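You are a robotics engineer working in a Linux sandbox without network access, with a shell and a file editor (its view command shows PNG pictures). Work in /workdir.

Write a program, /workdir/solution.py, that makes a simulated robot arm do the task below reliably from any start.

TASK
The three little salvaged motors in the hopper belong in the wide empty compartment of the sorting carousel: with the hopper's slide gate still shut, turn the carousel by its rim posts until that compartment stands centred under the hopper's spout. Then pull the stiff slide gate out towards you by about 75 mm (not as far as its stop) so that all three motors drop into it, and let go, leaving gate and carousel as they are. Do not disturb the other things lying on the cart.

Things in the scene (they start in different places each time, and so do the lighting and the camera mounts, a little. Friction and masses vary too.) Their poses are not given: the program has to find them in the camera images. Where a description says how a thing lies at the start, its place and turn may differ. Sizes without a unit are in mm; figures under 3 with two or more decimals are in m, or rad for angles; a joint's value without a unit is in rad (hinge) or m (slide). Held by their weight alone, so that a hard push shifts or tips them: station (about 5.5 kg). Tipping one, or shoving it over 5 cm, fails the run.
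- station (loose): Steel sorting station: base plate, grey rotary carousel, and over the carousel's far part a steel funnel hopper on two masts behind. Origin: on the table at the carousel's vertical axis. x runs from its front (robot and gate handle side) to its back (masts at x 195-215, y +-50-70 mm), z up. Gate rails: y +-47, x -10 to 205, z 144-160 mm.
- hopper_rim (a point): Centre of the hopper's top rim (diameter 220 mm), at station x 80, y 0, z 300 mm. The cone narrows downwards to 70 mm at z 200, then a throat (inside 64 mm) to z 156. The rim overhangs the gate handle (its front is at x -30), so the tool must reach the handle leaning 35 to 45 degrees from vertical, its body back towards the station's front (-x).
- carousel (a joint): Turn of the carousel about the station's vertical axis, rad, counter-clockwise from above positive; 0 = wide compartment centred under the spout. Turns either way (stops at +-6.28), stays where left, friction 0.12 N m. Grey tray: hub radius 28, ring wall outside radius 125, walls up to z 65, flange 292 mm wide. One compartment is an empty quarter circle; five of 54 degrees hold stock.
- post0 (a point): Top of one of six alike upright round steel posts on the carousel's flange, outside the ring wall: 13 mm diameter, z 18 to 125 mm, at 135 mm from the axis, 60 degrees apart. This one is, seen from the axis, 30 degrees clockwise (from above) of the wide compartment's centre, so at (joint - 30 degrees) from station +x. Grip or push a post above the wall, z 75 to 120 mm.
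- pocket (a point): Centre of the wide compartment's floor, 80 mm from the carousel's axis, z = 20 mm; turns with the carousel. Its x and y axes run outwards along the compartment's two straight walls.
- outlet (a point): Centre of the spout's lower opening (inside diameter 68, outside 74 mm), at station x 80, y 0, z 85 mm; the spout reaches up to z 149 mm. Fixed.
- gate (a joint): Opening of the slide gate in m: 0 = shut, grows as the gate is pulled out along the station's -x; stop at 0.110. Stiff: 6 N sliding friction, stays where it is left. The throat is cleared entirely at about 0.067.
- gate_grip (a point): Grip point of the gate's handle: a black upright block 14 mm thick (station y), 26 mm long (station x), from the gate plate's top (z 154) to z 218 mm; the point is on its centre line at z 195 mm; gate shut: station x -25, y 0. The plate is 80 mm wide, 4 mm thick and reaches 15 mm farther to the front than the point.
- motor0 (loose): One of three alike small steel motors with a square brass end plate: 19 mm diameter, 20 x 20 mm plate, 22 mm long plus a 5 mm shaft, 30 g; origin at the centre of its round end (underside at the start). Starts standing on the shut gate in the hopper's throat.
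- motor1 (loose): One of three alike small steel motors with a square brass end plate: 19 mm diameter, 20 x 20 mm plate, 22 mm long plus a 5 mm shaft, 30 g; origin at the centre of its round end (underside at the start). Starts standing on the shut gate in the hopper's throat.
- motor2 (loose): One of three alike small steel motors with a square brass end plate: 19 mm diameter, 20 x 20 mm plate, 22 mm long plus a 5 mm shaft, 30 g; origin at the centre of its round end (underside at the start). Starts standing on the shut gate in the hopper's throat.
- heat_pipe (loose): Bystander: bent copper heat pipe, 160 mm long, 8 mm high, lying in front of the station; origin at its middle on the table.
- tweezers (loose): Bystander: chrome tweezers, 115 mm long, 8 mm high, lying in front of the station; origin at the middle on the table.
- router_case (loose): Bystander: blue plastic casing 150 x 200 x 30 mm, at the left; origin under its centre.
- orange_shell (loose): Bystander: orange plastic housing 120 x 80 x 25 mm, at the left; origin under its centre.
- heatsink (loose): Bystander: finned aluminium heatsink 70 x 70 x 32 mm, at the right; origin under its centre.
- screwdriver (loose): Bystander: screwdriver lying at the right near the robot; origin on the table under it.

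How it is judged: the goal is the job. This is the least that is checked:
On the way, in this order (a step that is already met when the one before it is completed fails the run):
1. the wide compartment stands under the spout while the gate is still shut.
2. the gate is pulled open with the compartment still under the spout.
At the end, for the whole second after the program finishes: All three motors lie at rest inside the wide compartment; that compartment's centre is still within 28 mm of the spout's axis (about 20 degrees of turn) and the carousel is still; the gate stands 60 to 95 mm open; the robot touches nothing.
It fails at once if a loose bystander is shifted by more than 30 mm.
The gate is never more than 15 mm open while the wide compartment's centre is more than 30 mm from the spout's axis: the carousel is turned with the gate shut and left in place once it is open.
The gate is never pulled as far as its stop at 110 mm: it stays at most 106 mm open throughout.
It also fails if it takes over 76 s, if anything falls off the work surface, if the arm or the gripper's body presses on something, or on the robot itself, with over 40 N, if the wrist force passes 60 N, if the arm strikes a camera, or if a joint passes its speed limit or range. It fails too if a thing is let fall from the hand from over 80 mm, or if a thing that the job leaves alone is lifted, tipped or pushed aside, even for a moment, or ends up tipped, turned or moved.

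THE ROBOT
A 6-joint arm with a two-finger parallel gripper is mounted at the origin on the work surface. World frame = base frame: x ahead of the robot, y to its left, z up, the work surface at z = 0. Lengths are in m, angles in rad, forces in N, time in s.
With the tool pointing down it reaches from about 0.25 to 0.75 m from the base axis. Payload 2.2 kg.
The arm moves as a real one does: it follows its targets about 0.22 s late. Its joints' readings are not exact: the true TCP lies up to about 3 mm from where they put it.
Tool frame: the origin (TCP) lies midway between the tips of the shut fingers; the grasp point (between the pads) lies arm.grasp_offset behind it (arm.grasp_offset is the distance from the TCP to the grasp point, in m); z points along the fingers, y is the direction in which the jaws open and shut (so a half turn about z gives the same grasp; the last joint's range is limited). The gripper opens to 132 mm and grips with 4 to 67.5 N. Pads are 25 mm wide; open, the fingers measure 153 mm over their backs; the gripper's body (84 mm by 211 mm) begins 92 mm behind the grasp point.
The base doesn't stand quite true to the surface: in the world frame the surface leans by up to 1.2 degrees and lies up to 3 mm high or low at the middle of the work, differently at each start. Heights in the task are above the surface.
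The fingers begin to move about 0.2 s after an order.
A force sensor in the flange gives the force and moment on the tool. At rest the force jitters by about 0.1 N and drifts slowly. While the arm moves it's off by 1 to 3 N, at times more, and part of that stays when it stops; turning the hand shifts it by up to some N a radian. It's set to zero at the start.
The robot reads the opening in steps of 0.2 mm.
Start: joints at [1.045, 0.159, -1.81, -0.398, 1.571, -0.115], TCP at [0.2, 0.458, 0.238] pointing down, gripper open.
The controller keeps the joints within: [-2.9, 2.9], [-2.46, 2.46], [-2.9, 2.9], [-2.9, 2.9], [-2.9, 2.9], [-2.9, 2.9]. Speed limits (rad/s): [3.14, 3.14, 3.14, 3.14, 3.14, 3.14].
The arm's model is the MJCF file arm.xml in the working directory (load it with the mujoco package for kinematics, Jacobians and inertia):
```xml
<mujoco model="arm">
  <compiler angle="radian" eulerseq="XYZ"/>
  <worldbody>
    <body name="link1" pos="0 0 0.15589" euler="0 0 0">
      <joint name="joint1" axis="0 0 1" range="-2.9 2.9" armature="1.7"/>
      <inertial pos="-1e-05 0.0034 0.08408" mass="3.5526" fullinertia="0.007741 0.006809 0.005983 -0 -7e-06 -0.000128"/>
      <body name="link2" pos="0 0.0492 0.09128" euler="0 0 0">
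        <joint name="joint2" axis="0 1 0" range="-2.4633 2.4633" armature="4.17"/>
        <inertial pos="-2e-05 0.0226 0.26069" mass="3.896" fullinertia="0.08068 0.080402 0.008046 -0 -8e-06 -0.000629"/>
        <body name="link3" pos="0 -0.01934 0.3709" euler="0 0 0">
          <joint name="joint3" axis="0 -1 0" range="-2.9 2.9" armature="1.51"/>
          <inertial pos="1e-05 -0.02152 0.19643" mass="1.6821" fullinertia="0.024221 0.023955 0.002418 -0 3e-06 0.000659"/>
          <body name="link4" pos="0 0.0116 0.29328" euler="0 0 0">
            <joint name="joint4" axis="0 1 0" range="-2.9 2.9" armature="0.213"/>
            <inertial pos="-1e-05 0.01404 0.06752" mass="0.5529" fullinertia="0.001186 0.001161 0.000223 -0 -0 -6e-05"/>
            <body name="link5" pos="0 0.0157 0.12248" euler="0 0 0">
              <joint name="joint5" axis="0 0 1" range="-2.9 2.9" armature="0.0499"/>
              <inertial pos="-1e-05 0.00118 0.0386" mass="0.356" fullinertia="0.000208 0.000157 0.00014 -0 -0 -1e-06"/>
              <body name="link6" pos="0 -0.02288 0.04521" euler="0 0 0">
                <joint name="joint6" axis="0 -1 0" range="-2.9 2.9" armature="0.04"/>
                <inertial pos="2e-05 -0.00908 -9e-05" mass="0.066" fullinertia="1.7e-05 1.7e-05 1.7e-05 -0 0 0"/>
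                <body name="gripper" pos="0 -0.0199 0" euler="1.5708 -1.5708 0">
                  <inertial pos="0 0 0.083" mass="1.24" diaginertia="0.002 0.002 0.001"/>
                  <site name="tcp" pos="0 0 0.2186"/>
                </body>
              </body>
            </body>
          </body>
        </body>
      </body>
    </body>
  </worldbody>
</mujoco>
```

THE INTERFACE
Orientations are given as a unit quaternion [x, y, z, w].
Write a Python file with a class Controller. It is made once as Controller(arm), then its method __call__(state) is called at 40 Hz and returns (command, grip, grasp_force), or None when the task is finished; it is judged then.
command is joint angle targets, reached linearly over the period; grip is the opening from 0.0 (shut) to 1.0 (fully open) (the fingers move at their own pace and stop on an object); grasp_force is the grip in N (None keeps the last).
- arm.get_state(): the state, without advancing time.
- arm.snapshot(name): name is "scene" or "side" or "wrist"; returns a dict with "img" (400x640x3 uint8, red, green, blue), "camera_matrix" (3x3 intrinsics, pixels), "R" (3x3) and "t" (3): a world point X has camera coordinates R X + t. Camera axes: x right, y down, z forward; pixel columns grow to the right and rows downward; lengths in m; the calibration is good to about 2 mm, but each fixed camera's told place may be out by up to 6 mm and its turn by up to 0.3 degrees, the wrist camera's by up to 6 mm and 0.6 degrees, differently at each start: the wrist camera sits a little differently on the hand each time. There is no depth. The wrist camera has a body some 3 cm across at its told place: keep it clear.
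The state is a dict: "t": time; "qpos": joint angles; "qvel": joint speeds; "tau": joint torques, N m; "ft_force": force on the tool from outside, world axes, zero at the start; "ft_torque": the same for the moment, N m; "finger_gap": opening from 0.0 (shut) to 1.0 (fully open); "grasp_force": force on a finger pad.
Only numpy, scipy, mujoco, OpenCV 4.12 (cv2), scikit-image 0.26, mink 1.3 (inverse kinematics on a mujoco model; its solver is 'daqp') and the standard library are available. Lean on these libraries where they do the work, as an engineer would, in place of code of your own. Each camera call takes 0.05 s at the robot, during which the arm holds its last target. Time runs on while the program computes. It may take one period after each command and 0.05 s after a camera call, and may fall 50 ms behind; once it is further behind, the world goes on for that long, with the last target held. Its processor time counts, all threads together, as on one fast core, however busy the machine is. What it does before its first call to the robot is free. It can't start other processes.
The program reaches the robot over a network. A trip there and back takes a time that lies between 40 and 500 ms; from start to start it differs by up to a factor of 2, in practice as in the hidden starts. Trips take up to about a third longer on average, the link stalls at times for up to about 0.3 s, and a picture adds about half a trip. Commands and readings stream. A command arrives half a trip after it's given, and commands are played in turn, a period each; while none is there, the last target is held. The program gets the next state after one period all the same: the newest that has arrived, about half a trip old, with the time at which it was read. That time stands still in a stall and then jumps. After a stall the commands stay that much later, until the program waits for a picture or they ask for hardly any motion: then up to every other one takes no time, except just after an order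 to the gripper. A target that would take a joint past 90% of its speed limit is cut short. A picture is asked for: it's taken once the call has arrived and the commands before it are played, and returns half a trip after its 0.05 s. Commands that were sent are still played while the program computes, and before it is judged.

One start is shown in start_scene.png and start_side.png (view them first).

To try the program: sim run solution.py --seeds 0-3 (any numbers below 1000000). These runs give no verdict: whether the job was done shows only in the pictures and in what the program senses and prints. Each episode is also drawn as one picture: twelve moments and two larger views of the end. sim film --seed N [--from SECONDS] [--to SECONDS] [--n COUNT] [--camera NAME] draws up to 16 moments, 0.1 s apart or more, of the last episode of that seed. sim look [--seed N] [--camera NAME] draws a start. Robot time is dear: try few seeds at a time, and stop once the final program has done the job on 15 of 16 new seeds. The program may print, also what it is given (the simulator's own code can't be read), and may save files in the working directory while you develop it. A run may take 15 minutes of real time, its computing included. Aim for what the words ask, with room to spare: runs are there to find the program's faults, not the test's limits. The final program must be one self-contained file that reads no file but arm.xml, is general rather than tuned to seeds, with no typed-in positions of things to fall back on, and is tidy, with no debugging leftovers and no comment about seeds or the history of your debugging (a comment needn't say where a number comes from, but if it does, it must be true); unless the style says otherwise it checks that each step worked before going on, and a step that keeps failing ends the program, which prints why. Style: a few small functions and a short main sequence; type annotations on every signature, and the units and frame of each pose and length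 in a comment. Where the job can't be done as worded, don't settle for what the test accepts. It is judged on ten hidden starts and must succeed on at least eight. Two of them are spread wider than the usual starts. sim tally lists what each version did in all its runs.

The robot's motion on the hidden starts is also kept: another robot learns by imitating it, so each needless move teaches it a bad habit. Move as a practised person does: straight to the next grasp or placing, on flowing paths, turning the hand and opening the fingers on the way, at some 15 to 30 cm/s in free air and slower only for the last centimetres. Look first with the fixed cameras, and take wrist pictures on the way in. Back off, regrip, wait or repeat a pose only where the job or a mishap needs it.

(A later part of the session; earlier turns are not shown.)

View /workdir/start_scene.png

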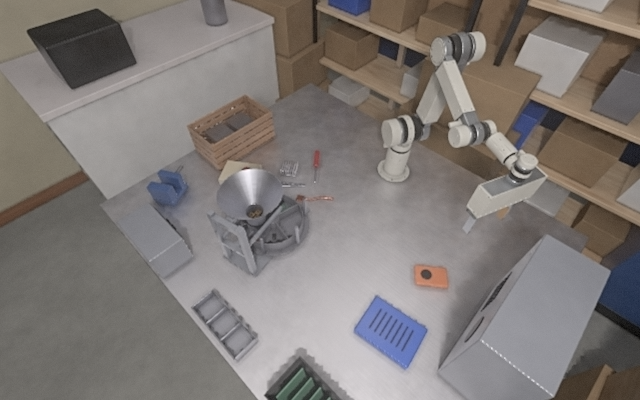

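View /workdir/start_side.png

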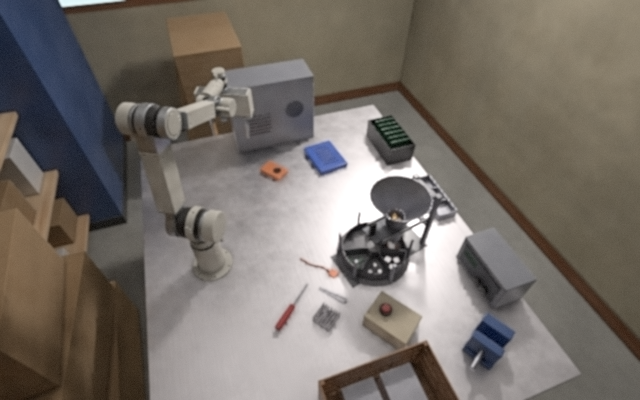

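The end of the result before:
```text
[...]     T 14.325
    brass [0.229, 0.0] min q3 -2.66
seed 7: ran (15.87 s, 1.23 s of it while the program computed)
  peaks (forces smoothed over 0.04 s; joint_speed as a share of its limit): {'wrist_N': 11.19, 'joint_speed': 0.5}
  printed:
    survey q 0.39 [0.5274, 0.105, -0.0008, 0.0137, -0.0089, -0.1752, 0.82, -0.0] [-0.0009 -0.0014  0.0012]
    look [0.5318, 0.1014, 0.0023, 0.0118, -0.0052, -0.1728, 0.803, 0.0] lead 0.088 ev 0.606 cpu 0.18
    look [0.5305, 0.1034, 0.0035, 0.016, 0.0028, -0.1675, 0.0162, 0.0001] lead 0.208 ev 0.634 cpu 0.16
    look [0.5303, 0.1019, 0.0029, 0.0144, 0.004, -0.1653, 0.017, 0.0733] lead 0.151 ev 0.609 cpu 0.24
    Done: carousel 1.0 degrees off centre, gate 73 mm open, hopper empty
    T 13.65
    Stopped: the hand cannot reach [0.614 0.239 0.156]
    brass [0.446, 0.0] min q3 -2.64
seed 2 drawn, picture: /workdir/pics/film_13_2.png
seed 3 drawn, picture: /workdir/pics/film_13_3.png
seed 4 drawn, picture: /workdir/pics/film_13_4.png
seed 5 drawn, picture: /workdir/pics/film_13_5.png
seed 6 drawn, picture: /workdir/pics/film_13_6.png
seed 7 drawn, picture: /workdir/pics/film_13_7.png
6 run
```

```bash
cd /workdir; python -c "
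from an import *
fs=latest(6);sheet(fs[2:])
P=[pickle.load(open(f,'rb')).get('peek') for f in fs]
cv2.imwrite('m.png',np.hstack([cv2.resize((255*(p['img'][:330,150:490,::-1]/255)**.6).astype(np.uint8),None,fx=2.8,fy=2.8,interpolation=cv2.INTER_CUBIC) for p in P if p]))"
```

View /workdir/m.png

View /workdir/z.png

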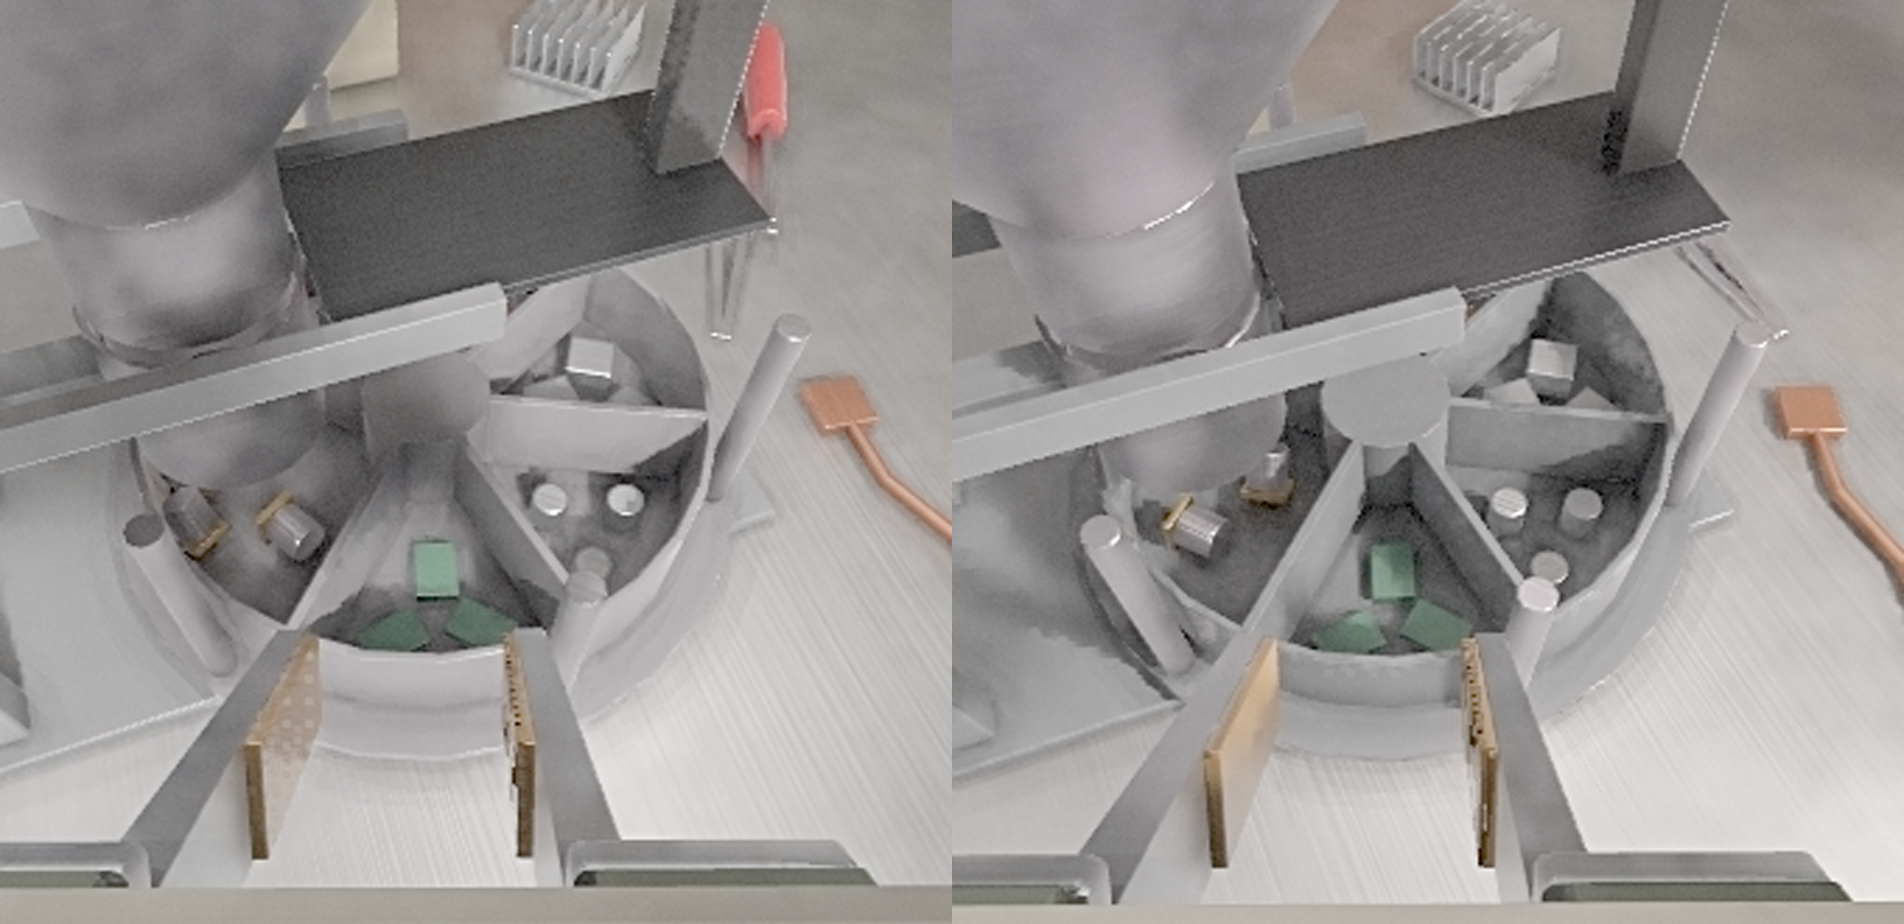

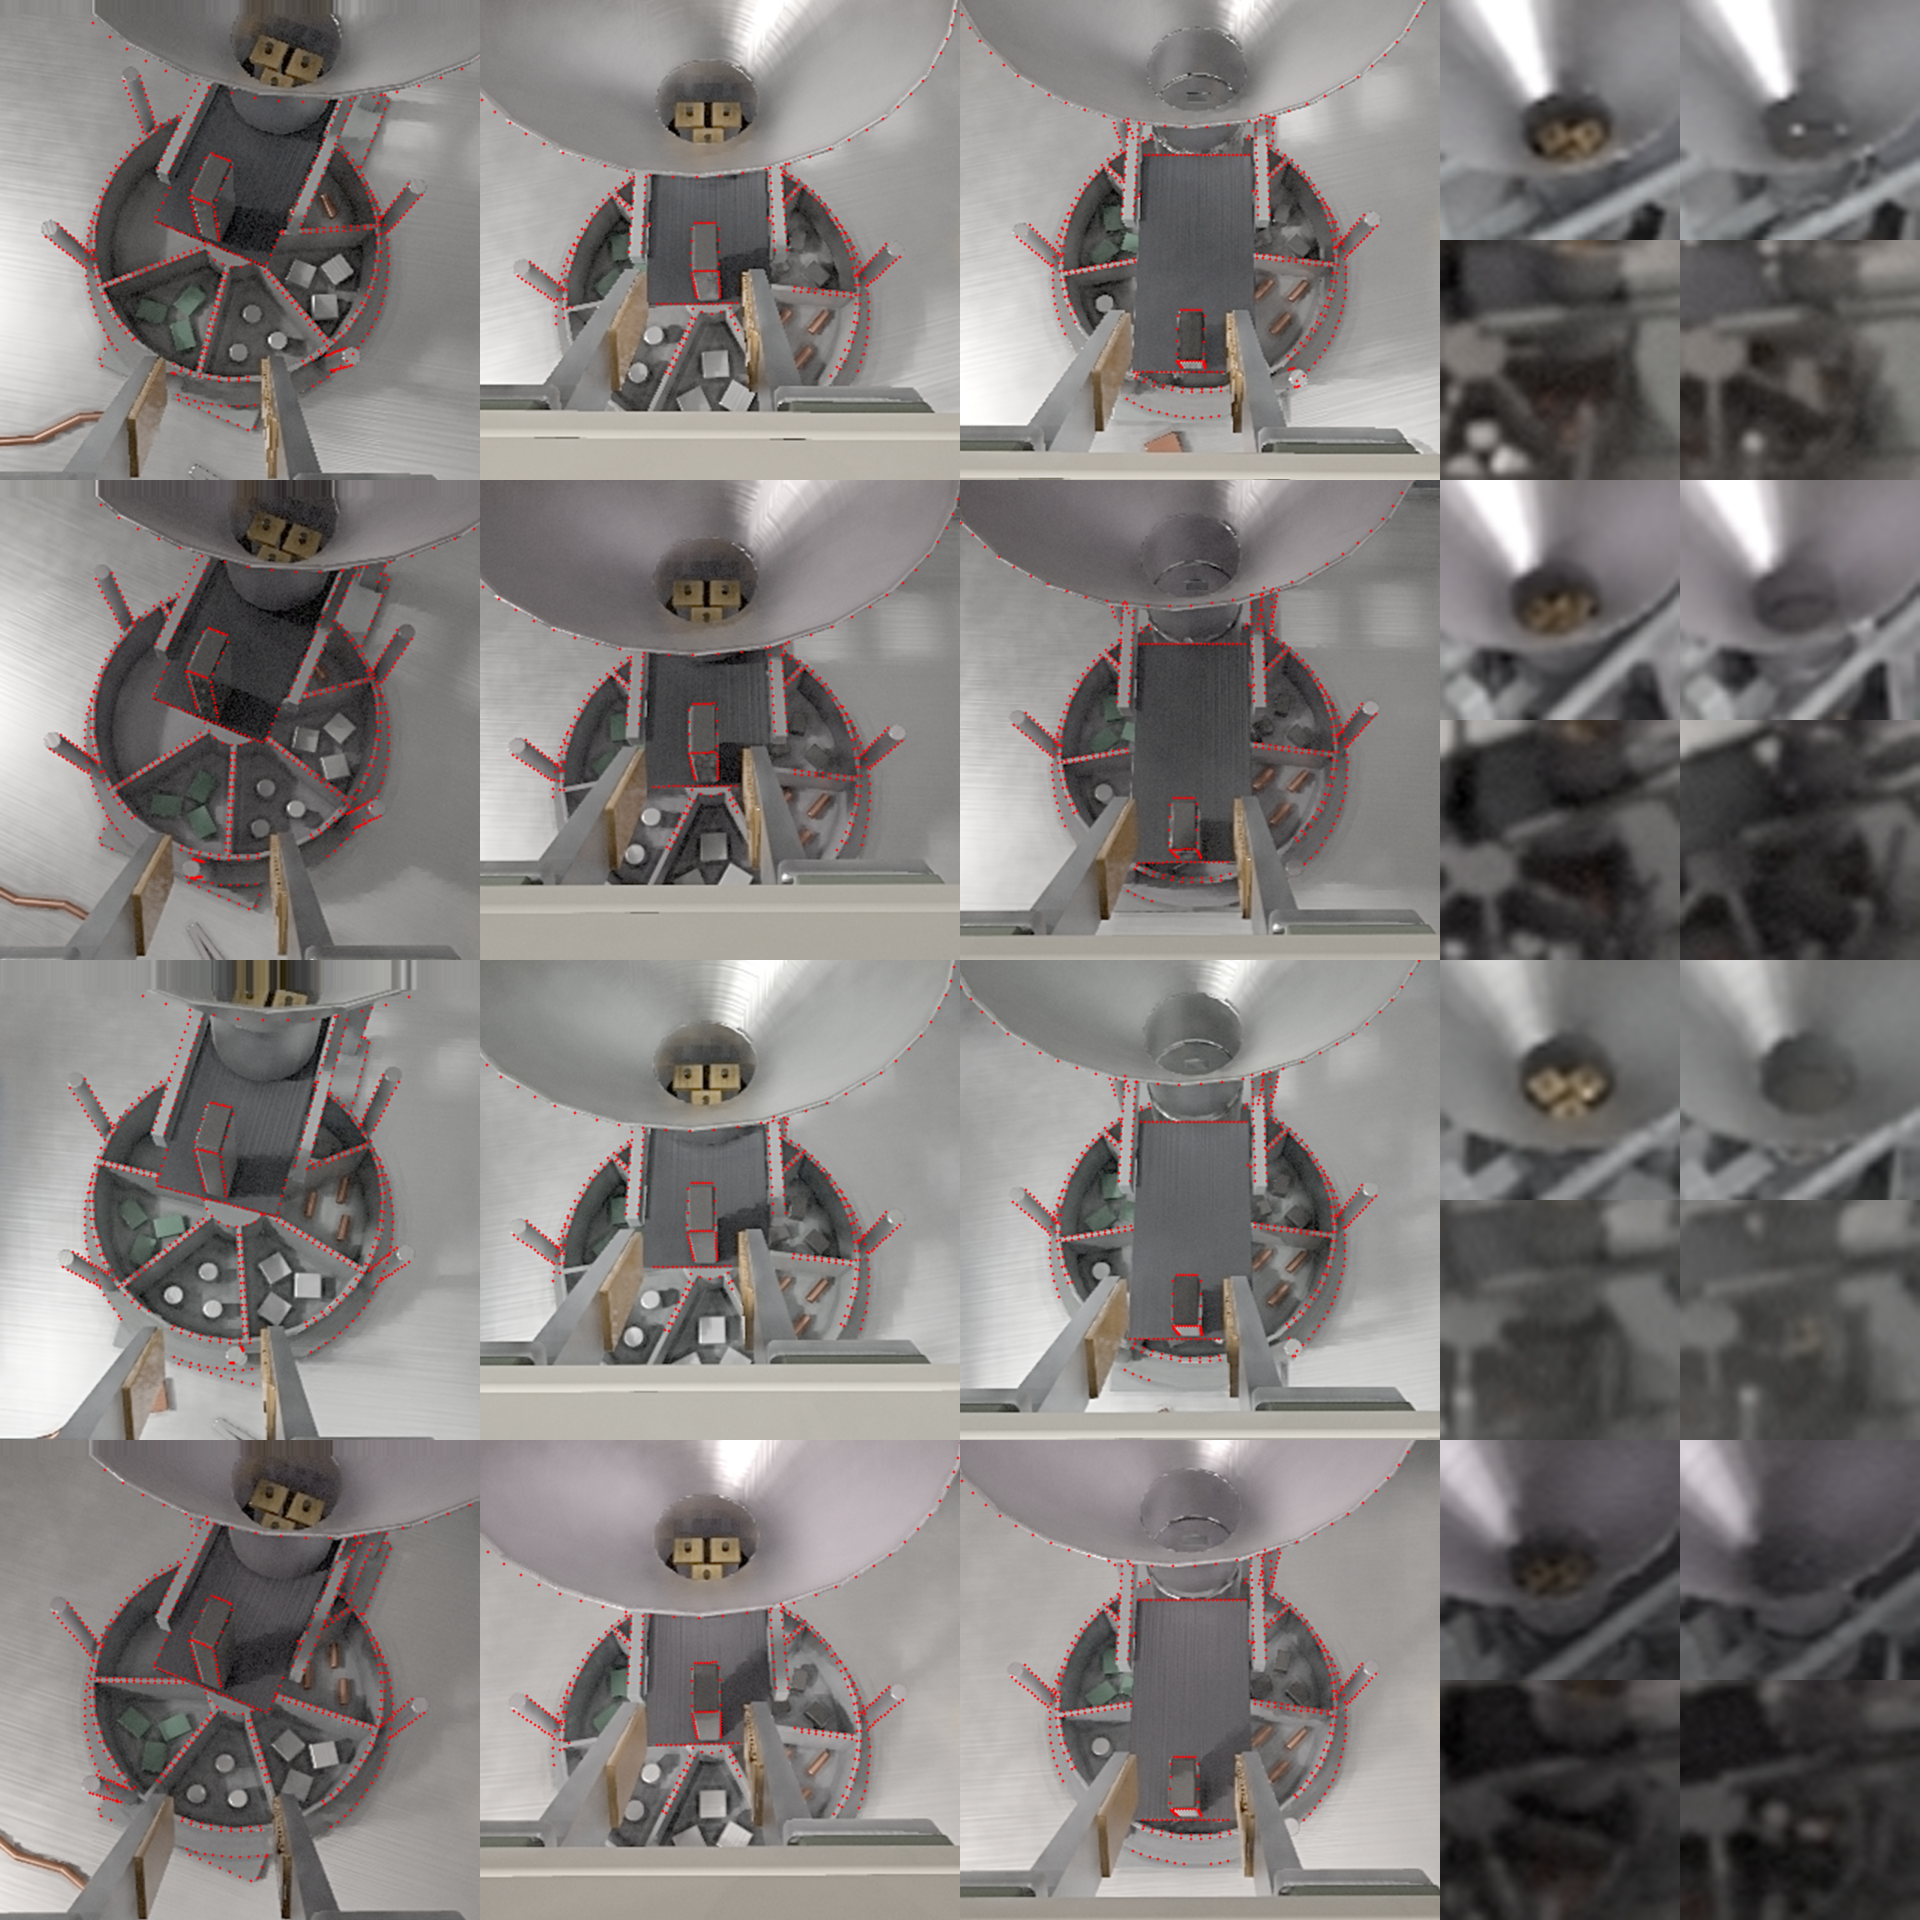

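```bash
cd /workdir; python - <<'E'
s=open('mot.py').read()
def rep(a,b):
    global s
    assert a in s,a
    s=s.replace(a,b)
rep("self.check_hopper()","self.check_result()")
rep('''    def check_hopper(self) -> None:
''','''    def check_result(self) -> None:
        """Confirm that the carousel stayed put and that the scene camera sees no motor in the hopper."""
        turn = np.degrees(self.station[TURN])
        if abs(self.station[TURN]) > 2 * TURN_TOLERANCE:
            raise Failure(f"the carousel has moved {turn:.0f} degrees off while the gate was pulled")
''')
rep('''{np.degrees(wrap(self.station[TURN])):.1f} degrees off centre, "
              f"gate''','{turn:.1f} degrees off centre, gate')
s=s.replace("wrap(self.station[TURN])","self.station[TURN]")
rep("(end + wrap(turn), end)","(end + turn, end)")
rep('''        self.joints = np.zeros(6)  # last target
        self.stance = np.zeros(4)  # last stance''','''        self.joints = np.zeros(6)  # last target, rad
        self.stance = np.zeros(4)  # last stance, station frame''')
rep("# estimate\n","# estimate, world frame\n")
rep('''    def job(self) -> Steps:
''','''    def job(self) -> Steps:
        """The main sequence; each step yields one command per period."""
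''')
rep("class Kinematics:\n",'class Kinematics:\n    """The arm\'s geometry, from arm.xml."""\n\n')
rep("def release(self) -> Steps:\n",'def release(self) -> Steps:\n        """Open the fingers once the arm has arrived, and wait until they are 18 mm apart."""\n')
rep("POST_CIRCLE, 0.100 + lift","POST_CIRCLE, POST_GRIP_HEIGHT + lift")
rep("GATE_LEAN = ","POST_GRIP_HEIGHT = 0.100  # m, station frame\nGATE_LEAN = ")
rep("PULL = 0.075  # m","PULL = 0.075  # m along the station's -x")
rep('''Returns the stances that lift the fingers off it."""''','''Returns the stances that lift the fingers off it (lifts in m)."""''')
rep("end + [0, 0, 0.055, np.radians(-7)]","end + LIFT_OFF")
rep("PULL = 0.075","LIFT_OFF = np.array([0, 0, 0.055, np.radians(-7)])  # change of stance that clears the pulled handle\nPULL = 0.075")
rep("self.stance + [0.15, 0, 0.02, 0]], NEAR_SPEED)","self.stance + [0.15, 0, 0.02, 0]], NEAR_SPEED)  # another viewpoint")
rep("        # A new estimate shifts the stance under the hand: take that up along the way.","        # A new estimate shifts the stance under the hand: take that up over the first half of the way.")
open('mot.py','w').write(s)
s=open('vis.py').read()
rep("def apply(matrix: Array, points: Array) -> Array:\n",'def apply(matrix: Array, points: Array) -> Array:\n    """Points (m) taken from a pose\'s own frame to its outer frame."""\n')
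rep("def polar(radius: float, angle: float, z: float) -> Array:\n",'def polar(radius: float, angle: float, z: float) -> Array:\n    """The point (m) at this radius (m), angle (rad) and height (m) about a frame\'s z axis."""\n')
rep("    start, span = np.array(start)",'    """Samples about `step` m apart on a straight edge; ends in m, in the model\'s frame."""\n    start, span = np.array(start)')
rep("    angle = np.linspace(0, 2 * np.pi, round",'    """Samples about `step` m apart on a level circle of wire `bar` m in radius; m, in the model\'s frame."""\n    angle = np.linspace(0, 2 * np.pi, round')
rep("@dataclass\nclass View:\n",'@dataclass\nclass View:\n    """A picture with its calibration."""\n\n')
rep('''    edges = [circle(HOPPER, HOPPER_RADIUS), circle(''','''    # Hopper rim, hub, flange, and the cross edges of base plate, gate plate and handle.
    edges = [circle(HOPPER, HOPPER_RADIUS), circle(''')
rep('''    for side in (-1, 1):
        edges += [line((x, side * y, 0.02)''','''    for side in (-1, 1):  # masts, rails, gate plate and handle, posts, walls, ring wall and base plate
        edges += [line((x, side * y, 0.02)''')
rep('''    estimate = fit_station([view], np.vstack([STILL, SLIDING]) if gate_shut else STILL, estimate, spread, 0.1, True)[0]''','''    known = np.vstack([STILL, SLIDING]) if gate_shut else STILL
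    estimate = fit_station([view], known, estimate, spread, 0.1, True)[0]''')
rep("    level[2:5] = 0\n","    level[2:5] = 0  # the table is expected to be level, at height 0\n")
rep('''    def yellowness(radius: float, z: float) -> Array:
''','''    def yellowness(radius: float, z: float) -> Array:
        """Of the pixels within a circle about the hopper's axis (m, station frame)."""
''')
rep("# the carousel's turn (rad) and the gate's opening (m).","# the carousel's turn (rad) and the gate's opening (m). A spread gives the doubt about each.")
open('vis.py','w').write(s)
E
sh build.sh; awk 'length>120' solution.py; python chk.py | cut -c1-150
cat solution.py > fault.py; cat >> fault.py <<'E'

_rs=refine_station;N=[0]
def refine_station(v,e,g):
    e,l=_rs(v,e,g);N[0]+=1;print('look',e.round(3).tolist(),round(l,2))
    if N[0]==1: e[TURN]+=np.radians(25)
    if N[0]==2: e[TURN]=wrap(e[TURN]+np.radians(120))
    return e,l
_B=Controller
class Controller(_B):
    short=True
    def move(s,st,speed):
        if speed==PULL_SPEED and s.short: s.short=False;st=[gate_stance(.045)]
        elif speed==TURN_SPEED and len(st)==1 and s.stance[1]<.08: st=[s.stance+LIFT_OFF]
        yield from super().move(st,speed)
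E
sim run fault.py --seeds 7
```

```bash
cd /workdir; cat solution.py
```

```text
        print(f"Done: carousel {turn:.1f} degrees off centre, gate {1000 * self.station[GATE]:.0f} mm open, hopper empty")
(0.53, 0.02, -0.3, 1.95) clear [18. 35. 48. 16. 15. 91.] [324 154 290 246 382 154] q3 -2.68 381 q4 -2.09 q5 1.28 1.96 q6 1.67 v 1.64 418
(0.55, 0.18, 0.26, 1.5) clear [18. 39. 48. 16. 15. 97.] [278 126 242 198 336 126] q3 -2.6 334 q4 -2.1 q5 1.42 1.88 q6 1.37 v 1.65 370
(0.53, 0, 0, 1.5) clear [18. 39. 48. 16. 15. 97.] [294 142 260 214 354 142] q3 -2.72 352 q4 -2.02 q5 1.44 1.9 q6 1.48 v 1.66 390
(0.5, 0, 0, 1.7) clear [18. 37. 48. 16. 15. 95.] [308 146 272 232 288 146] q3 -2.71 365 q4 -2.09 q5 1.44 1.94 q6 1.75 v 1.66 402
(0.48, 0, 0, 1.7) clear [18. 37. 48. 16. 15. 95.] [310 146 276 234 292 146] q3 -2.76 197 q4 -2.15 q5 1.44 1.94 q6 1.78 v 1.67 404
(0.55, 0.25, 0.7, 3.1) clear [18. 33. 48. 16. 15. 90.] [366 136 330 262 424 252] q3 -2.48 422 q4 -1.85 q5 1.12 1.99 q6 2.27 v 1.74 456
(0.55, 0.25, 0, -3.1) clear [18. 33. 48. 16. 15. 90.] [350 238 316 120 408 238] q3 -2.4 407 q4 -1.84 q5 1.15 2.03 q6 2.23 v 1.72 440
(0.5, -0.2, -0.7, -1.7) clear [18. 43. 48. 16. 15. 95.] [308 232 272 236 366 152] q3 -2.66 364 q4 -2.09 q5 1.2 1.67 q6 1.79 v 1.66 401
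(0.5, -0.2, 0.1, 3.1) clear [18. 33. 48. 16. 15. 87.] [412 178 384 178 392 178] q3 -2.6 253 q4 -1.79 q5 1.14 2.1 q6 2.46 v 1.83 501
(0.65, 0, 0.4, -2.5) clear [18. 33. 48. 16. 15. 89.] [354 240 342 250 412 240] q3 -2.28 411 q4 -1.65 q5 1.42 2.13 q6 2.38 v 1.97 442
(0.65, 0, 0.4, 0.5) clear [ 18.  46.  48.  16.  15. 100.] [252 134 230 134 310 174] q3 -2.28 308 q4 -1.65 q5 1.56 2.0 q6 0.66 v 1.65 339
(0.45, 0.3, 0.6, -1.9) clear [18. 43. 48. 16. 15. 92.] [276 196 240 198 334 108] q3 -2.71 333 q4 -2.07 q5 1.19 1.8 q6 1.69 v 1.66 371
seed 7: ran (31.6 s, 1.38 s of it while the program computed)
  peaks (forces smoothed over 0.04 s; joint_speed as a share of its limit): {'wrist_N': 11.07, 'joint_speed': 0.52}
  printed:
    look [0.532, 0.101, 0.002, 0.012, -0.005, -0.173, 0.803, 0.0] 0.09
    look [0.531, 0.103, 0.003, 0.015, 0.003, -0.171, 0.801, 0.0] 0.21
    look [0.531, 0.103, 0.004, 0.017, 0.002, -0.167, -2.074, 0.0] 0.23
    look [0.531, 0.103, 0.003, 0.015, 0.003, -0.17, -0.028, 0.0] 0.15
    look [0.53, 0.102, 0.003, 0.01, 0.01, -0.199, 0.002, 0.073] 0.14
    Stopped: the gate is open, but a motor is still in the hopper's throat
seed 7 drawn, picture: /workdir/pics/film_14_7.png
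1 run
```

```text
"""Turn the sorting carousel's wide compartment under the spout, then pull the hopper's gate.

Lengths are in m, angles in rad, forces in N. A pose is a 4x4 matrix that takes a thing's own
coordinates to the frame named beside it. Frames: world (robot base), station (origin on the table
at the carousel's axis, x to the back, z up), tool (origin at the TCP, z along the fingers).
"""
from __future__ import annotations

from collections.abc import Callable, Generator
from contextlib import suppress
from dataclasses import dataclass, replace
from itertools import product
from typing import Any

import cv2
import mink
import mujoco
import numpy as np
from scipy.interpolate import BSpline, CubicSpline
from scipy.ndimage import grey_dilation
from scipy.optimize import differential_evolution
from scipy.spatial.transform import Rotation

Array = np.ndarray

# The station: m, station frame, carousel at turn 0 and gate shut.
HOPPER = np.array([0.080, 0.0, 0.300])  # centre of the hopper's rim
HOPPER_RADIUS = 0.110
POST_CIRCLE, POST_RADIUS, POST_TOP = 0.135, 0.0065, 0.125
POST_ANGLES = np.radians(np.arange(-30, 300, 60))
WALL_ANGLES = np.radians(np.arange(45, 316, 54))
WALL_TOP, WALL_HALF = 0.065, 0.0015
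HANDLE = np.array([-0.025, 0.0, 0.195])  # grip point of the gate
HANDLE_WIDTH = 0.014
MAX_GAP = 0.132  # m between the open pads

# Places in an estimate of the station: world position (m), lean about world x and y and yaw (rad),
# the carousel's turn (rad) and the gate's opening (m). A spread gives the doubt about each.
YAW, TURN, GATE = 5, 6, 7
# What an edge moves with.
FRAME, CAROUSEL, SLIDE = 0, 1, 2


def pose(position: Any = (0, 0, 0), angles: Any = (0, 0, 0)) -> Array:
    """Pose from a position (m) and turns about the fixed x, y and z axes (rad)."""
    matrix = np.eye(4)
    matrix[:3, :3] = Rotation.from_euler("xyz", angles).as_matrix()
    matrix[:3, 3] = position
    return matrix


def apply(matrix: Array, points: Array) -> Array:
    """Points (m) taken from a pose's own frame to its outer frame."""
    return points @ matrix[:3, :3].T + matrix[:3, 3]


def unit(vectors: Array) -> Array:
    return vectors / (np.linalg.norm(vectors, axis=-1, keepdims=True) + 1e-12)


def wrap(angle: Any) -> Any:
    return (angle + np.pi) % (2 * np.pi) - np.pi


def polar(radius: float, angle: float, z: float) -> Array:
    """The point (m) at this radius (m), angle (rad) and height (m) about a frame's z axis."""
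    return np.array([radius * np.cos(angle), radius * np.sin(angle), z])


def station_pose(estimate: Array) -> Array:
    """Pose of the station in the world."""
    return pose(estimate[:3], (*estimate[3:5], 0)) @ pose(angles=(0, 0, estimate[YAW]))


# ---------------------------------------------------------------- edge models
# An edge model has one row per sample: point (3, m), direction (3), signed radius (m; not zero for
# the outline of a round bar about that point), and the part it moves with.

def line(start: Any, end: Any, part: int = FRAME, radius: float = 0.0, step: float = 0.006) -> Array:
    """Samples about `step` m apart on a straight edge; ends in m, in the model's frame."""
    start, span = np.array(start), np.subtract(end, start)
    count = max(2, round(np.linalg.norm(span) / step))
    points = start + np.outer((np.arange(count) + 0.5) / count, span)
    return np.c_[points, np.tile([*unit(span), radius, part], (count, 1))]


def circle(centre: Any, radius: float, bar: float = 0.0, step: float = 0.008) -> Array:
    """Samples about `step` m apart on a level circle of wire `bar` m in radius; m, in the model's frame."""
    angle = np.linspace(0, 2 * np.pi, round(2 * np.pi * radius / step), endpoint=False)
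    cos, sin, zero = np.cos(angle), np.sin(angle), np.zeros_like(angle)
    return np.c_[centre + radius * np.c_[cos, sin, zero], -sin, cos, zero, zero + bar, zero + FRAME]


def station_edges() -> Array:
    """The station's edges, m in the station frame."""
    # Hopper rim, hub, flange, and the cross edges of base plate, gate plate and handle.
    edges = [circle(HOPPER, HOPPER_RADIUS), circle((0, 0, WALL_TOP), 0.028), circle((0, 0, 0.018), 0.146),
             *(line((x, -0.08, 0.008), (x, 0.08, 0.008), step=0.01) for x in (-0.150, 0.220)),
             *(line((x, -0.04, 0.154), (x, 0.04, 0.154), SLIDE, step=0.003) for x in (-0.040, 0.116)),
             *(line((x, -0.006, 0.218), (x, 0.006, 0.218), SLIDE, step=0.0015) for x in (-0.038, -0.012))]
    for side in (-1, 1):  # masts, rails, gate plate and handle, posts, walls, ring wall and base plate
        edges += [line((x, side * y, 0.02), (x, side * y, 0.27), step=0.012)
                  for x in (0.195, 0.215) for y in (0.050, 0.070)]
        edges += [line((-0.010, side * y, 0.160), (0.190, side * y, 0.160)) for y in (0.043, 0.051)]
        edges += [line((-0.040, side * 0.040, 0.154), (-0.012, side * 0.040, 0.154), SLIDE),
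                  line((-0.038, side * 0.007, 0.218), (-0.012, side * 0.007, 0.218), SLIDE),
                  line((-0.038, side * 0.007, 0.160), (-0.038, side * 0.007, 0.218), SLIDE)]
        edges += [line(polar(POST_CIRCLE, a, 0.040), polar(POST_CIRCLE, a, POST_TOP), CAROUSEL,
                       side * POST_RADIUS, step=0.008) for a in POST_ANGLES]
        edges += [line(polar(0.032, a, WALL_TOP), polar(0.120, a, WALL_TOP), CAROUSEL, side * WALL_HALF)
                  for a in WALL_ANGLES]
        edges += [circle((0, 0, WALL_TOP), 0.123, side * WALL_HALF),
                  line((-0.150, side * 0.08, 0.008), (0.220, side * 0.08, 0.008), step=0.01)]
    return np.vstack(edges)


def station_solids() -> mujoco.MjModel:
    """The parts of the station that hide others, m in the station frame."""
    cone = np.vstack([circle(HOPPER, HOPPER_RADIUS, step=0.03), circle((0.08, 0, 0.2), 0.035, step=0.02)])[:, :3]
    return mujoco.MjModel.from_xml_string(f"""
    <mujoco>
      <asset><mesh name="cone" vertex="{' '.join(map(str, cone.ravel()))}"/></asset>
      <worldbody>
        <geom type="mesh" mesh="cone"/>
        <geom type="cylinder" size=".036" fromto=".08 0 .085 .08 0 .2"/>
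        <geom type="cylinder" size=".146" fromto="0 0 .01 0 0 .018"/>
        <geom type="cylinder" size=".125" fromto="0 0 0 0 0 .0645"/>
        <geom type="box" pos=".0975 .047 .152" size=".1075 .004 .008"/>
        <geom type="box" pos=".0975 -.047 .152" size=".1075 .004 .008"/>
        <geom type="box" pos=".205 .06 .14" size=".01 .01 .14"/>
        <geom type="box" pos=".205 -.06 .14" size=".01 .01 .14"/>
        <body>
          <joint type="slide" axis="-1 0 0"/>
          <geom type="box" pos=".038 0 .152" size=".078 .04 .002"/>
          <geom type="box" pos="-.025 0 .186" size=".013 .007 .032"/>
        </body>
      </worldbody>
    </mujoco>""")


EDGES, SOLIDS = station_edges(), station_solids()
STILL, TURNING, SLIDING = (EDGES[EDGES[:, 7] == part] for part in (FRAME, CAROUSEL, SLIDE))


def articulate(edges: Array, estimate: Array) -> Array:
    """The edges with the carousel turned and the gate drawn as in the estimate."""
    edges = edges.copy()
    turning, turn = edges[:, 7] == CAROUSEL, pose(angles=(0, 0, estimate[TURN]))
    edges[turning, :3] = apply(turn, edges[turning, :3])
    edges[turning, 3:6] = apply(turn, edges[turning, 3:6])
    edges[edges[:, 7] == SLIDE, 0] -= estimate[GATE]
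    return edges


# ---------------------------------------------------------------- pictures

@dataclass
class View:
    """A picture with its calibration."""

    image: Array  # log brightness of red, green and blue
    intrinsics: Array  # pixels
    extrinsics: Array  # pose of the world in the camera's frame
    free: Array  # True for pixels that the gripper does not cover

    @staticmethod
    def of(shot: dict[str, Array]) -> View:
        image = cv2.GaussianBlur(np.log(shot["img"].astype(np.float32) + 12), (0, 0), 0.7)
        extrinsics = np.vstack([np.c_[shot["R"], shot["t"]], [0, 0, 0, 1]])
        return View(image, shot["camera_matrix"], extrinsics, np.ones(image.shape[:2], bool))

    def pixels(self, points: Array) -> Array:
        """Where points (m, camera frame) appear."""
        return (points / points[..., 2:]) @ self.intrinsics[:2].T

    def project(self, edges: Array, placed: Array) -> tuple[Array, Array]:
        """Pixels and unit image normals of edges whose frame has the world pose `placed`."""
        matrix = self.extrinsics @ placed
        points, along = apply(matrix, edges[:, :3]), edges[:, 3:6] @ matrix[:3, :3].T
        across = unit(np.cross(along, points))
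        # Blur makes a thin bar look no narrower than a certain number of pixels.
        radius = np.maximum(abs(edges[:, 6:7]), 1.2 * points[:, 2:] / self.intrinsics[0, 0])
        return self.pixels(points + np.sign(edges[:, 6:7]) * radius * across), unit(across[:, :2])

    def sample(self, pixels: Array) -> Array:
        return cv2.remap(self.image, pixels.astype(np.float32), None, cv2.INTER_LINEAR,
                         borderMode=cv2.BORDER_REPLICATE)

    def slope(self, pixels: Array, direction: Array) -> Array:
        """Change of colour per pixel in a direction, for a 2-D array of pixels."""
        change = self.sample(pixels + 0.5 * direction) - self.sample(pixels - 0.5 * direction)
        return np.sqrt(np.einsum("ijk,ijk->ij", change, change) / 3)

    def support(self, pixels: Array, normals: Array) -> Array:
        """Near 1 where the picture has an edge with that normal, 0 on average elsewhere."""
        across, along = self.slope(pixels, normals), self.slope(pixels, normals[..., ::-1] * [1, -1])
        return (across - along) / (np.hypot(across, along) + 0.02)


def visible(view: View, edges: Array, estimate: Array) -> Array:
    """Mask of the articulated edges that the view can see."""
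    placed, data = station_pose(estimate), mujoco.MjData(SOLIDS)
    data.qpos[0] = estimate[GATE]
    mujoco.mj_kinematics(SOLIDS, data)
    eye = np.linalg.inv(view.extrinsics @ placed)[:3, 3].copy()
    rays = edges[:, :3] - eye
    hit, reach = np.zeros(len(rays), np.int32), np.zeros(len(rays))
    mujoco.mj_multiRay(SOLIDS, data, eye, unit(rays).ravel(), None, True, -1, hit, reach, None, len(rays), 10.0)
    column, row = view.project(edges, placed)[0].round().astype(int).T
    height, width = view.free.shape
    inside = (column > 2) & (column < width - 3) & (row > 2) & (row < height - 3)
    inside[inside] = view.free[row[inside], column[inside]]
    return inside & ((hit < 0) | (reach > np.linalg.norm(rays, axis=1) - 0.003))


def edge_profiles(view: View, pixels: Array, normals: Array, offsets: Array) -> Array:
    """For each sample, the support of the picture's edges at these offsets (pixels) along its normal."""
    places, normals = pixels[:, None] + offsets[:, None] * normals[:, None], normals[:, None]
    slope = cv2.GaussianBlur(view.slope(places, normals), (5, 1), 0.8)
    peak = (slope > np.roll(slope, 1, 1)) & (slope >= np.roll(slope, -1, 1))
    peak[:, [0, -1]] = False
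    return peak * view.support(places, normals).clip(0) * slope / (slope + 0.02)


def align(views: list[View], project: Callable[[Array], list[tuple[Array, Array]]], start: Array,
          expected: Array, spread: Array, search: bool) -> Array:
    """Parameters that lay the projected edges on the pictures' edges, given a Gaussian prior.

    With `search`, a global search over three spreads comes before the local steps.
    """
    values = start
    for reach, blur in [(24, 3.0)] * search + [(5, 1.5), (4, 1.0), (4, 0.7)]:  # pixels
        drawn, offsets = project(values), np.arange(-reach, reach + 0.01, 0.5)
        pixels, normals = map(np.vstack, zip(*drawn))
        moved = [np.vstack([p for p, _ in project(values + step)]) for step in np.diag(0.01 * spread)]
        jacobian = 100 * ((np.array(moved) - pixels) * normals).sum(2).T  # pixels per spread
        profiles = np.vstack([edge_profiles(view, *own, offsets) for view, own in zip(views, drawn)])
        prior = (values - expected) / spread
        if reach > 5:
            step = search_step(profiles, offsets, jacobian, prior, blur)
        else:
            step = local_step(profiles, offsets, jacobian, prior, blur)
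        values = values + spread * step
    return values


def search_step(profiles: Array, offsets: Array, jacobian: Array, prior: Array, blur: float) -> Array:
    """The step (in spreads) that puts most samples within `blur` pixels of an edge."""
    tent = -abs(np.arange(-blur, blur + 0.01, 0.5))[None] / blur
    near = grey_dilation(profiles, structure=tent).clip(0)
    near[:, [0, -1]] = 0
    middle = np.arange(len(near))[:, None] * len(offsets)

    def cost(steps: Array) -> Array:
        index = (2 * (jacobian @ steps - offsets[0]) + 0.5).astype(int).clip(0, len(offsets) - 1)
        return ((prior[:, None] + steps) ** 2).sum(0) - near.ravel()[middle + index].sum(0)

    return differential_evolution(cost, np.c_[-3 - prior, 3 - prior], strategy="rand1bin", popsize=12,
                                  maxiter=90, mutation=(0.3, 0.7), recombination=0.9, tol=0, polish=False,
                                  vectorized=True, updating="deferred", seed=0).x


def local_step(profiles: Array, offsets: Array, jacobian: Array, prior: Array, blur: float) -> Array:
    """The step (in spreads) towards the edges within about `blur` pixels, by reweighted least squares."""
    step = np.zeros(len(prior))
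    for _ in range(12):
        weight = profiles * np.exp(-0.5 * ((offsets - (jacobian @ step)[:, None]) / blur) ** 2)
        weight *= 0.5 / (weight.sum(1, keepdims=True) + 0.3)
        step = np.linalg.solve(jacobian.T * weight.sum(1) @ jacobian + np.eye(len(prior)),
                               jacobian.T @ (weight @ offsets) - prior)
    return step


def fit_station(views: list[View], edges: Array, start: Array, spread: Array, slack: float,
                search: bool) -> tuple[Array, list[View]]:
    """Refine an estimate; each picture may shift by about `slack` pixels. Returns the shifted views too."""
    seen = [edges[visible(view, articulate(edges, start), start)] for view in views]

    def shifted(values: Array) -> list[View]:
        return [replace(view, intrinsics=view.intrinsics + np.outer([*shift, 0], [0, 0, 1]))
                for view, shift in zip(views, values[8:].reshape(-1, 2))]

    def project(values: Array) -> list[tuple[Array, Array]]:
        placed = station_pose(values)
        return [view.project(articulate(own, values), placed) for view, own in zip(shifted(values), seen)]

    first = np.r_[start, np.zeros(2 * len(views))]
    level = first.copy()
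    level[2:5] = 0  # the table is expected to be level, at height 0
    values = align(views, project, first, level, np.r_[spread, np.full(2 * len(views), slack)], search)
    return values[:8], shifted(values)


def evidence(views: list[View], models: Array, estimate: Array) -> Array:
    """Mean support that the pictures give to the visible edges of each articulated edge model."""
< truncated lines 296-389 >
...y, float]:
    """Estimate of the station from a wrist view, and the lead of its turn over any other."""
    spread = np.array([0.007, 0.007, 0.005, 0.012, 0.012, 0.03, 0.04, 1e-4 if gate_shut else 0.003])
    known = np.vstack([STILL, SLIDING]) if gate_shut else STILL
    estimate = fit_station([view], known, estimate, spread, 0.1, True)[0]
    if not gate_shut:
        estimate = find_gate(view, estimate)
    estimate, lead = find_turn([view], estimate)
    return fit_station([view], EDGES, estimate, spread, 0.1, False)[0], lead


def brass_share(view: View, estimate: Array) -> float:
    """Share of the hopper's throat, seen from above, that is yellower than the steel cone around it."""
    def yellowness(radius: float, z: float) -> Array:
        """Of the pixels within a circle about the hopper's axis (m, station frame)."""
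        outline = view.project(circle((HOPPER[0], 0, z), radius), station_pose(estimate))[0]
        inside = cv2.fillConvexPoly(np.zeros(view.free.shape, np.uint8), outline.round().astype(np.int32), 1)
        return view.image[inside > 0] @ [0.5, 0.5, -1]

    return float(np.mean(yellowness(0.032, 0.200) > np.median(yellowness(HOPPER_RADIUS, HOPPER[2])) + 0.15))


# ---------------------------------------------------------------- hand poses and paths
# A stance places the hand facing the carousel's axis with the jaws level. Station frame: azimuth of
# the grasp point (rad, pi = front), its distance from the axis (m), its height (m), and the tool's
# lean from vertical with its body away from the axis (rad).

PERIOD = 0.025  # s
SETTLE = 0.2  # s for the lagging arm to arrive
FREE_SPEED, TURN_SPEED, NEAR_SPEED, PULL_SPEED = 0.30, 0.20, 0.12, 0.08  # m/s, peak
READY_GAP = 0.045  # m between the pads on the way to a post or the handle
POST_GRIP, GATE_GRIP = 5.0, 20.0  # N
POST_GRIP_HEIGHT = 0.100  # m, station frame
GATE_LEAN = np.radians(37)
SWING_STANCE = np.array([np.radians(140), 0.220, 0.240, np.radians(12)])  # bends the way in round the hopper
LIFT_OFF = np.array([0, 0, 0.055, np.radians(-7)])  # change of stance that clears the pulled handle
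PULL = 0.075  # m along the station's -x
PULL_GIVE = 0.002  # m that the arm yields to the gate's friction
GATE_TOLERANCE = 0.008  # m
TURN_TOLERANCE = np.radians(6)
FORCE_LIMIT = 35.0  # N
ELBOW_LIMIT = 2.72  # rad; keeps the wrist away from the upper arm
TRIES = 3


def post_stance(azimuth: float, lift: float = 0.0) -> Array:
    """Stance `lift` m above the grip on a post; leans more at the sides, where the hopper is nearer."""
    lean = np.radians(10 + 15 * ((azimuth - np.pi) / (np.pi / 2)) ** 2)
    return np.array([azimuth, POST_CIRCLE, POST_GRIP_HEIGHT + lift, lean])


def gate_stance(opening: float, back: float = 0.0, lean: float = GATE_LEAN) -> Array:
    """Stance on the handle at this opening (m), drawn `back` m along the tool."""
    return np.array([np.pi, opening - HANDLE[0] + back * np.sin(lean), HANDLE[2] + back * np.cos(lean), lean])


def look_stance(azimuth: float) -> Array:
    """Stance on the way to a post at this azimuth from which the wrist camera sees the whole carousel."""
    return np.array([np.pi + np.clip(azimuth - np.pi, -0.4, 0.4), POST_CIRCLE, 0.230, np.radians(24)])


def plan_stroke(turn: float) -> tuple[float, float]:
    """First and last azimuth (rad, station frame) of the post that undoes the turn nearest the front."""
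    strokes = [(end + turn, end) for end in POST_ANGLES % (2 * np.pi)]
    return min(strokes, key=lambda stroke: max(abs(azimuth - np.pi) for azimuth in stroke))


def tool_pose(stance: Array, estimate: Array, grasp_offset: float) -> Array:
    """World pose of the tool at a stance; `grasp_offset` is in m."""
    azimuth, radius, height, lean = stance
    grasp = pose(polar(radius, azimuth, height), (np.pi, -lean, azimuth - np.pi))
    return station_pose(estimate) @ grasp @ pose((0, 0, grasp_offset))


def rounded(corners: list[Array]) -> Array:
    """Points along a path that starts and ends on the given corners and rounds the others."""
    degree = min(2, len(corners) - 1)
    knots = np.r_[np.zeros(degree), np.linspace(0, 1, len(corners) - degree + 1), np.ones(degree)]
    return BSpline(knots, np.array(corners), degree)(np.linspace(0, 1, 20))


class Kinematics:
    """The arm's geometry, from arm.xml."""

    def __init__(self) -> None:
        self.arm = mink.Configuration(mujoco.MjModel.from_xml_path("arm.xml"))
        self.task = mink.FrameTask("tcp", "site", position_cost=1.0, orientation_cost=0.3)

    def forward(self, joints: Array) -> Array:
        """World pose of the tool."""
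        self.arm.update(joints)
        return self.arm.get_transform_frame_to_world("tcp", "site").as_matrix()

    def inverse(self, tool: Array, near: Array) -> Array:
        """Joint angles near the given ones for a world pose of the tool."""
        self.arm.update(near)
        self.task.set_target(mink.SE3.from_matrix(tool))
        for _ in range(100):
            if np.linalg.norm(self.task.compute_error(self.arm)) < 5e-5:
                return self.arm.q
            step = mink.solve_ik(self.arm, [self.task], 1.0, "daqp", damping=1e-5)
            self.arm.integrate_inplace(step, min(1.0, 0.2 / (abs(step).max() + 1e-9)))
        raise Failure(f"the hand cannot reach {tool[:3, 3].round(3)}")

    def timed(self, path: Array, speed: float) -> Array:
        """One joint target per period along a joint path, easing in and out, at up to `speed` m/s."""
        tips = np.array([self.forward(joints)[:3, 3] for joints in path])
        seconds = np.maximum(np.linalg.norm(np.diff(tips, axis=0), axis=1) / speed,
                             abs(np.diff(path, axis=0)).max(1) / 1.6)  # joints at up to 1.6 rad/s
        clock = np.r_[0, np.cumsum(seconds + 1e-6)]
        phase = np.linspace(0, 1, round((clock[-1] + 0.45) / PERIOD))
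        ramp = np.minimum(1, np.minimum(phase, 1 - phase) / min(0.5, 0.45 / (clock[-1] + 0.45)))
        progress = np.cumsum(np.sin(ramp * np.pi / 2) ** 2)
        return CubicSpline(clock, path)(clock[-1] * progress / progress[-1])


# ---------------------------------------------------------------- the job

class Failure(Exception):
    """The job cannot go on."""


Command = tuple[Array, float, float]
Steps = Generator[Command, None, Any]


class Controller:
    def __init__(self, arm: Any) -> None:
        self.arm, self.kinematics, self.steps = arm, Kinematics(), self.job()
        self.state: dict[str, Any] = {}
        self.joints = np.zeros(6)  # last target, rad
        self.stance = np.zeros(4)  # last stance, station frame
        self.gap, self.grip = MAX_GAP, POST_GRIP  # m, N
        self.station = np.zeros(8)  # estimate, world frame
        self.correction = np.eye(4)  # pose of the told wrist camera in the true one
        self.mount = np.eye(4)  # pose of the tool in the true wrist camera

    def __call__(self, state: dict[str, Any]) -> Command | None:
        self.state = state
        try:
            return next(self.steps, None)
        except Failure as failure:
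            print(f"Stopped: {failure}")
            return None

    def job(self) -> Steps:
        """The main sequence; each step yields one command per period."""
        self.survey()
        yield from self.approach()
        yield from self.align_carousel()
        yield from self.open_gate()
        self.check_result()

    def survey(self) -> None:
        """Find the station with the fixed cameras and calibrate the wrist camera, before moving."""
        self.joints = np.array(self.state["qpos"])
        *fixed, wrist = (View.of(self.arm.snapshot(name)) for name in ("scene", "side", "wrist"))
        self.station = find_station(fixed)
        if quality(fixed, self.station) < 0.12:
            raise Failure("the fixed cameras do not show the station")
        tool = self.kinematics.forward(self.joints)
        self.correction = calibrate_wrist(wrist, tool)
        self.mount = self.correction @ wrist.extrinsics @ tool

    def approach(self) -> Steps:
        """Swing in above the carousel and measure it with the wrist camera."""
        self.gap, self.stance = READY_GAP, look_stance(plan_stroke(self.station[TURN])[0])
        wide = self.kinematics.inverse(self.tool(SWING_STANCE), self.joints)
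        goal = self.kinematics.inverse(self.tool(self.stance), wide)
        yield from self.play(rounded([self.joints, wide, goal]), FREE_SPEED)
        yield from self.look()

    def align_carousel(self) -> Steps:
        """Turn the wide compartment under the spout; ends in front of the gate's handle."""
        for _ in range(TRIES):
            way = []
            if abs(self.station[TURN]) > TURN_TOLERANCE:
                way = yield from self.stroke()
            yield from self.move([*way, gate_stance(0, back=0.05)], FREE_SPEED)
            yield from self.look()
            if abs(self.station[TURN]) <= TURN_TOLERANCE:
                return
        raise Failure(f"the carousel stays {np.degrees(self.station[TURN]):.0f} degrees off")

    def stroke(self) -> Steps:
        """Take a post, lead it round and let go. Returns the stances that lift the fingers off it (lifts in m)."""
        first, last = plan_stroke(self.station[TURN])
        yield from self.move([post_stance(first, lift) for lift in (0.085, 0.030, 0)], FREE_SPEED * 0.8)
        if (yield from self.grasp(2 * POST_RADIUS, POST_GRIP)):
            yield from self.move([post_stance(a) for a in np.linspace(first, last, 12)], TURN_SPEED)
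        yield from self.release()
        return [post_stance(self.stance[0], lift) for lift in (0.030, 0.085)]

    def open_gate(self) -> Steps:
        """Pull the gate out, let go and lift the hand off."""
        end = self.pulled_stance()
        for _ in range(TRIES):
            lean = np.interp(self.station[GATE], (0, PULL), (GATE_LEAN, end[3]))
            yield from self.move([gate_stance(self.station[GATE], lean=lean)], NEAR_SPEED)
            away = gate_stance(self.station[GATE], back=0.05, lean=lean)
            if (yield from self.grasp(HANDLE_WIDTH, GATE_GRIP)):
                yield from self.move([end], PULL_SPEED)
                self.station[GATE], away = PULL, end + LIFT_OFF
            yield from self.release()
            yield from self.move([away], TURN_SPEED)
            yield from self.look(gate_shut=False)
            if abs(self.station[GATE] - PULL) <= GATE_TOLERANCE:
                return
        raise Failure(f"the gate stays {1000 * self.station[GATE]:.0f} mm open")

    def pulled_stance(self) -> Array:
        """Where the pull ends. Clear of the hopper's rim, the hand rights itself if the elbow needs the room."""
        for lean in np.linspace(GATE_LEAN, np.radians(17), 11):
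            stance = gate_stance(PULL + PULL_GIVE, lean=lean)
            with suppress(Failure):
                if abs(self.kinematics.inverse(self.tool(stance), self.joints)[2]) < ELBOW_LIMIT:
                    break
        return stance

    def check_result(self) -> None:
        """Confirm that the carousel stayed put and that the scene camera sees no motor in the hopper."""
        turn = np.degrees(self.station[TURN])
        if abs(self.station[TURN]) > 2 * TURN_TOLERANCE:
            raise Failure(f"the carousel has moved {turn:.0f} degrees off while the gate was pulled")
        if brass_share(View.of(self.arm.snapshot("scene")), self.station) > 0.04:
            raise Failure("the gate is open, but a motor is still in the hopper's throat")
        print(f"Done: carousel {turn:.1f} degrees off centre, gate {1000 * self.station[GATE]:.0f} mm open, hopper empty")

    def look(self, gate_shut: bool = True) -> Steps:
        """Update the estimate from a wrist picture."""
        for _ in range(TRIES):
            yield from self.hold(SETTLE)
            view = View.of(self.arm.snapshot("wrist"))
            view.extrinsics = self.correction @ view.extrinsics
            mask_gripper(view, np.linalg.inv(view.extrinsics) @ self.mount, self.gap)
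            estimate, lead = refine_station(view, self.station, gate_shut)
            if lead > 0.02 and quality([view], estimate) > 0.3:
                self.station = estimate
                return
            yield from self.move([self.stance + [0.15, 0, 0.02, 0]], NEAR_SPEED)  # another viewpoint
        raise Failure("the wrist camera does not show the station clearly")

    def grasp(self, width: float, grip: float) -> Steps:
        """Shut the fingers with `grip` N; returns whether they hold something `width` m wide."""
        yield from self.hold(SETTLE)
        self.gap, self.grip = 0.0, grip
        yield from self.hold(2.5, lambda: self.state["grasp_force"] > 0.6 * grip and self.opening() < width + 0.003)
        return abs(self.opening() - width) < 0.004

    def release(self) -> Steps:
        """Open the fingers once the arm has arrived, and wait until they are 18 mm apart."""
        yield from self.hold(SETTLE)
        self.gap = READY_GAP
        if not (yield from self.hold(2.5, lambda: self.opening() > 0.018)):
            raise Failure("the fingers do not open")

    def opening(self) -> float:
        """Measured distance between the pads, m."""
        return self.state["finger_gap"] * MAX_GAP

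    def tool(self, stance: Array) -> Array:
        """World pose of the tool at a stance."""
        return tool_pose(stance, self.station, self.arm.grasp_offset)

    def move(self, stances: list[Array], speed: float) -> Steps:
        """Move by way of these stances, rounding the corners, at up to `speed` m/s."""
        start = self.kinematics.inverse(self.tool(self.stance), self.joints)
        path = [start]
        for stance in rounded([self.stance, *stances])[1:]:
            path.append(self.kinematics.inverse(self.tool(stance), path[-1]))
        # A new estimate shifts the stance under the hand: take that up over the first half of the way.
        path = np.array(path) + np.outer(np.linspace(2, 0, len(path)).clip(1) - 1, self.joints - start)
        self.stance = stances[-1]
        yield from self.play(path, speed)

    def play(self, path: Array, speed: float) -> Steps:
        """Follow a joint path at up to `speed` m/s, watching the change in the wrist force."""
        before = np.array(self.state["ft_force"])
        for self.joints in self.kinematics.timed(path, speed):
            force = np.linalg.norm(self.state["ft_force"] - before)
            if force > FORCE_LIMIT:
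                raise Failure(f"the hand meets {force:.0f} N")
            yield self.command()

    def hold(self, seconds: float, until: Callable[[], bool] = lambda: False) -> Steps:
        """Keep still for that long at most; returns whether the condition was met."""
        for _ in range(round(seconds / PERIOD)):
            if until():
                return True
            yield self.command()
        return False

    def command(self) -> Command:
        return self.joints, self.gap / MAX_GAP, self.grip
```

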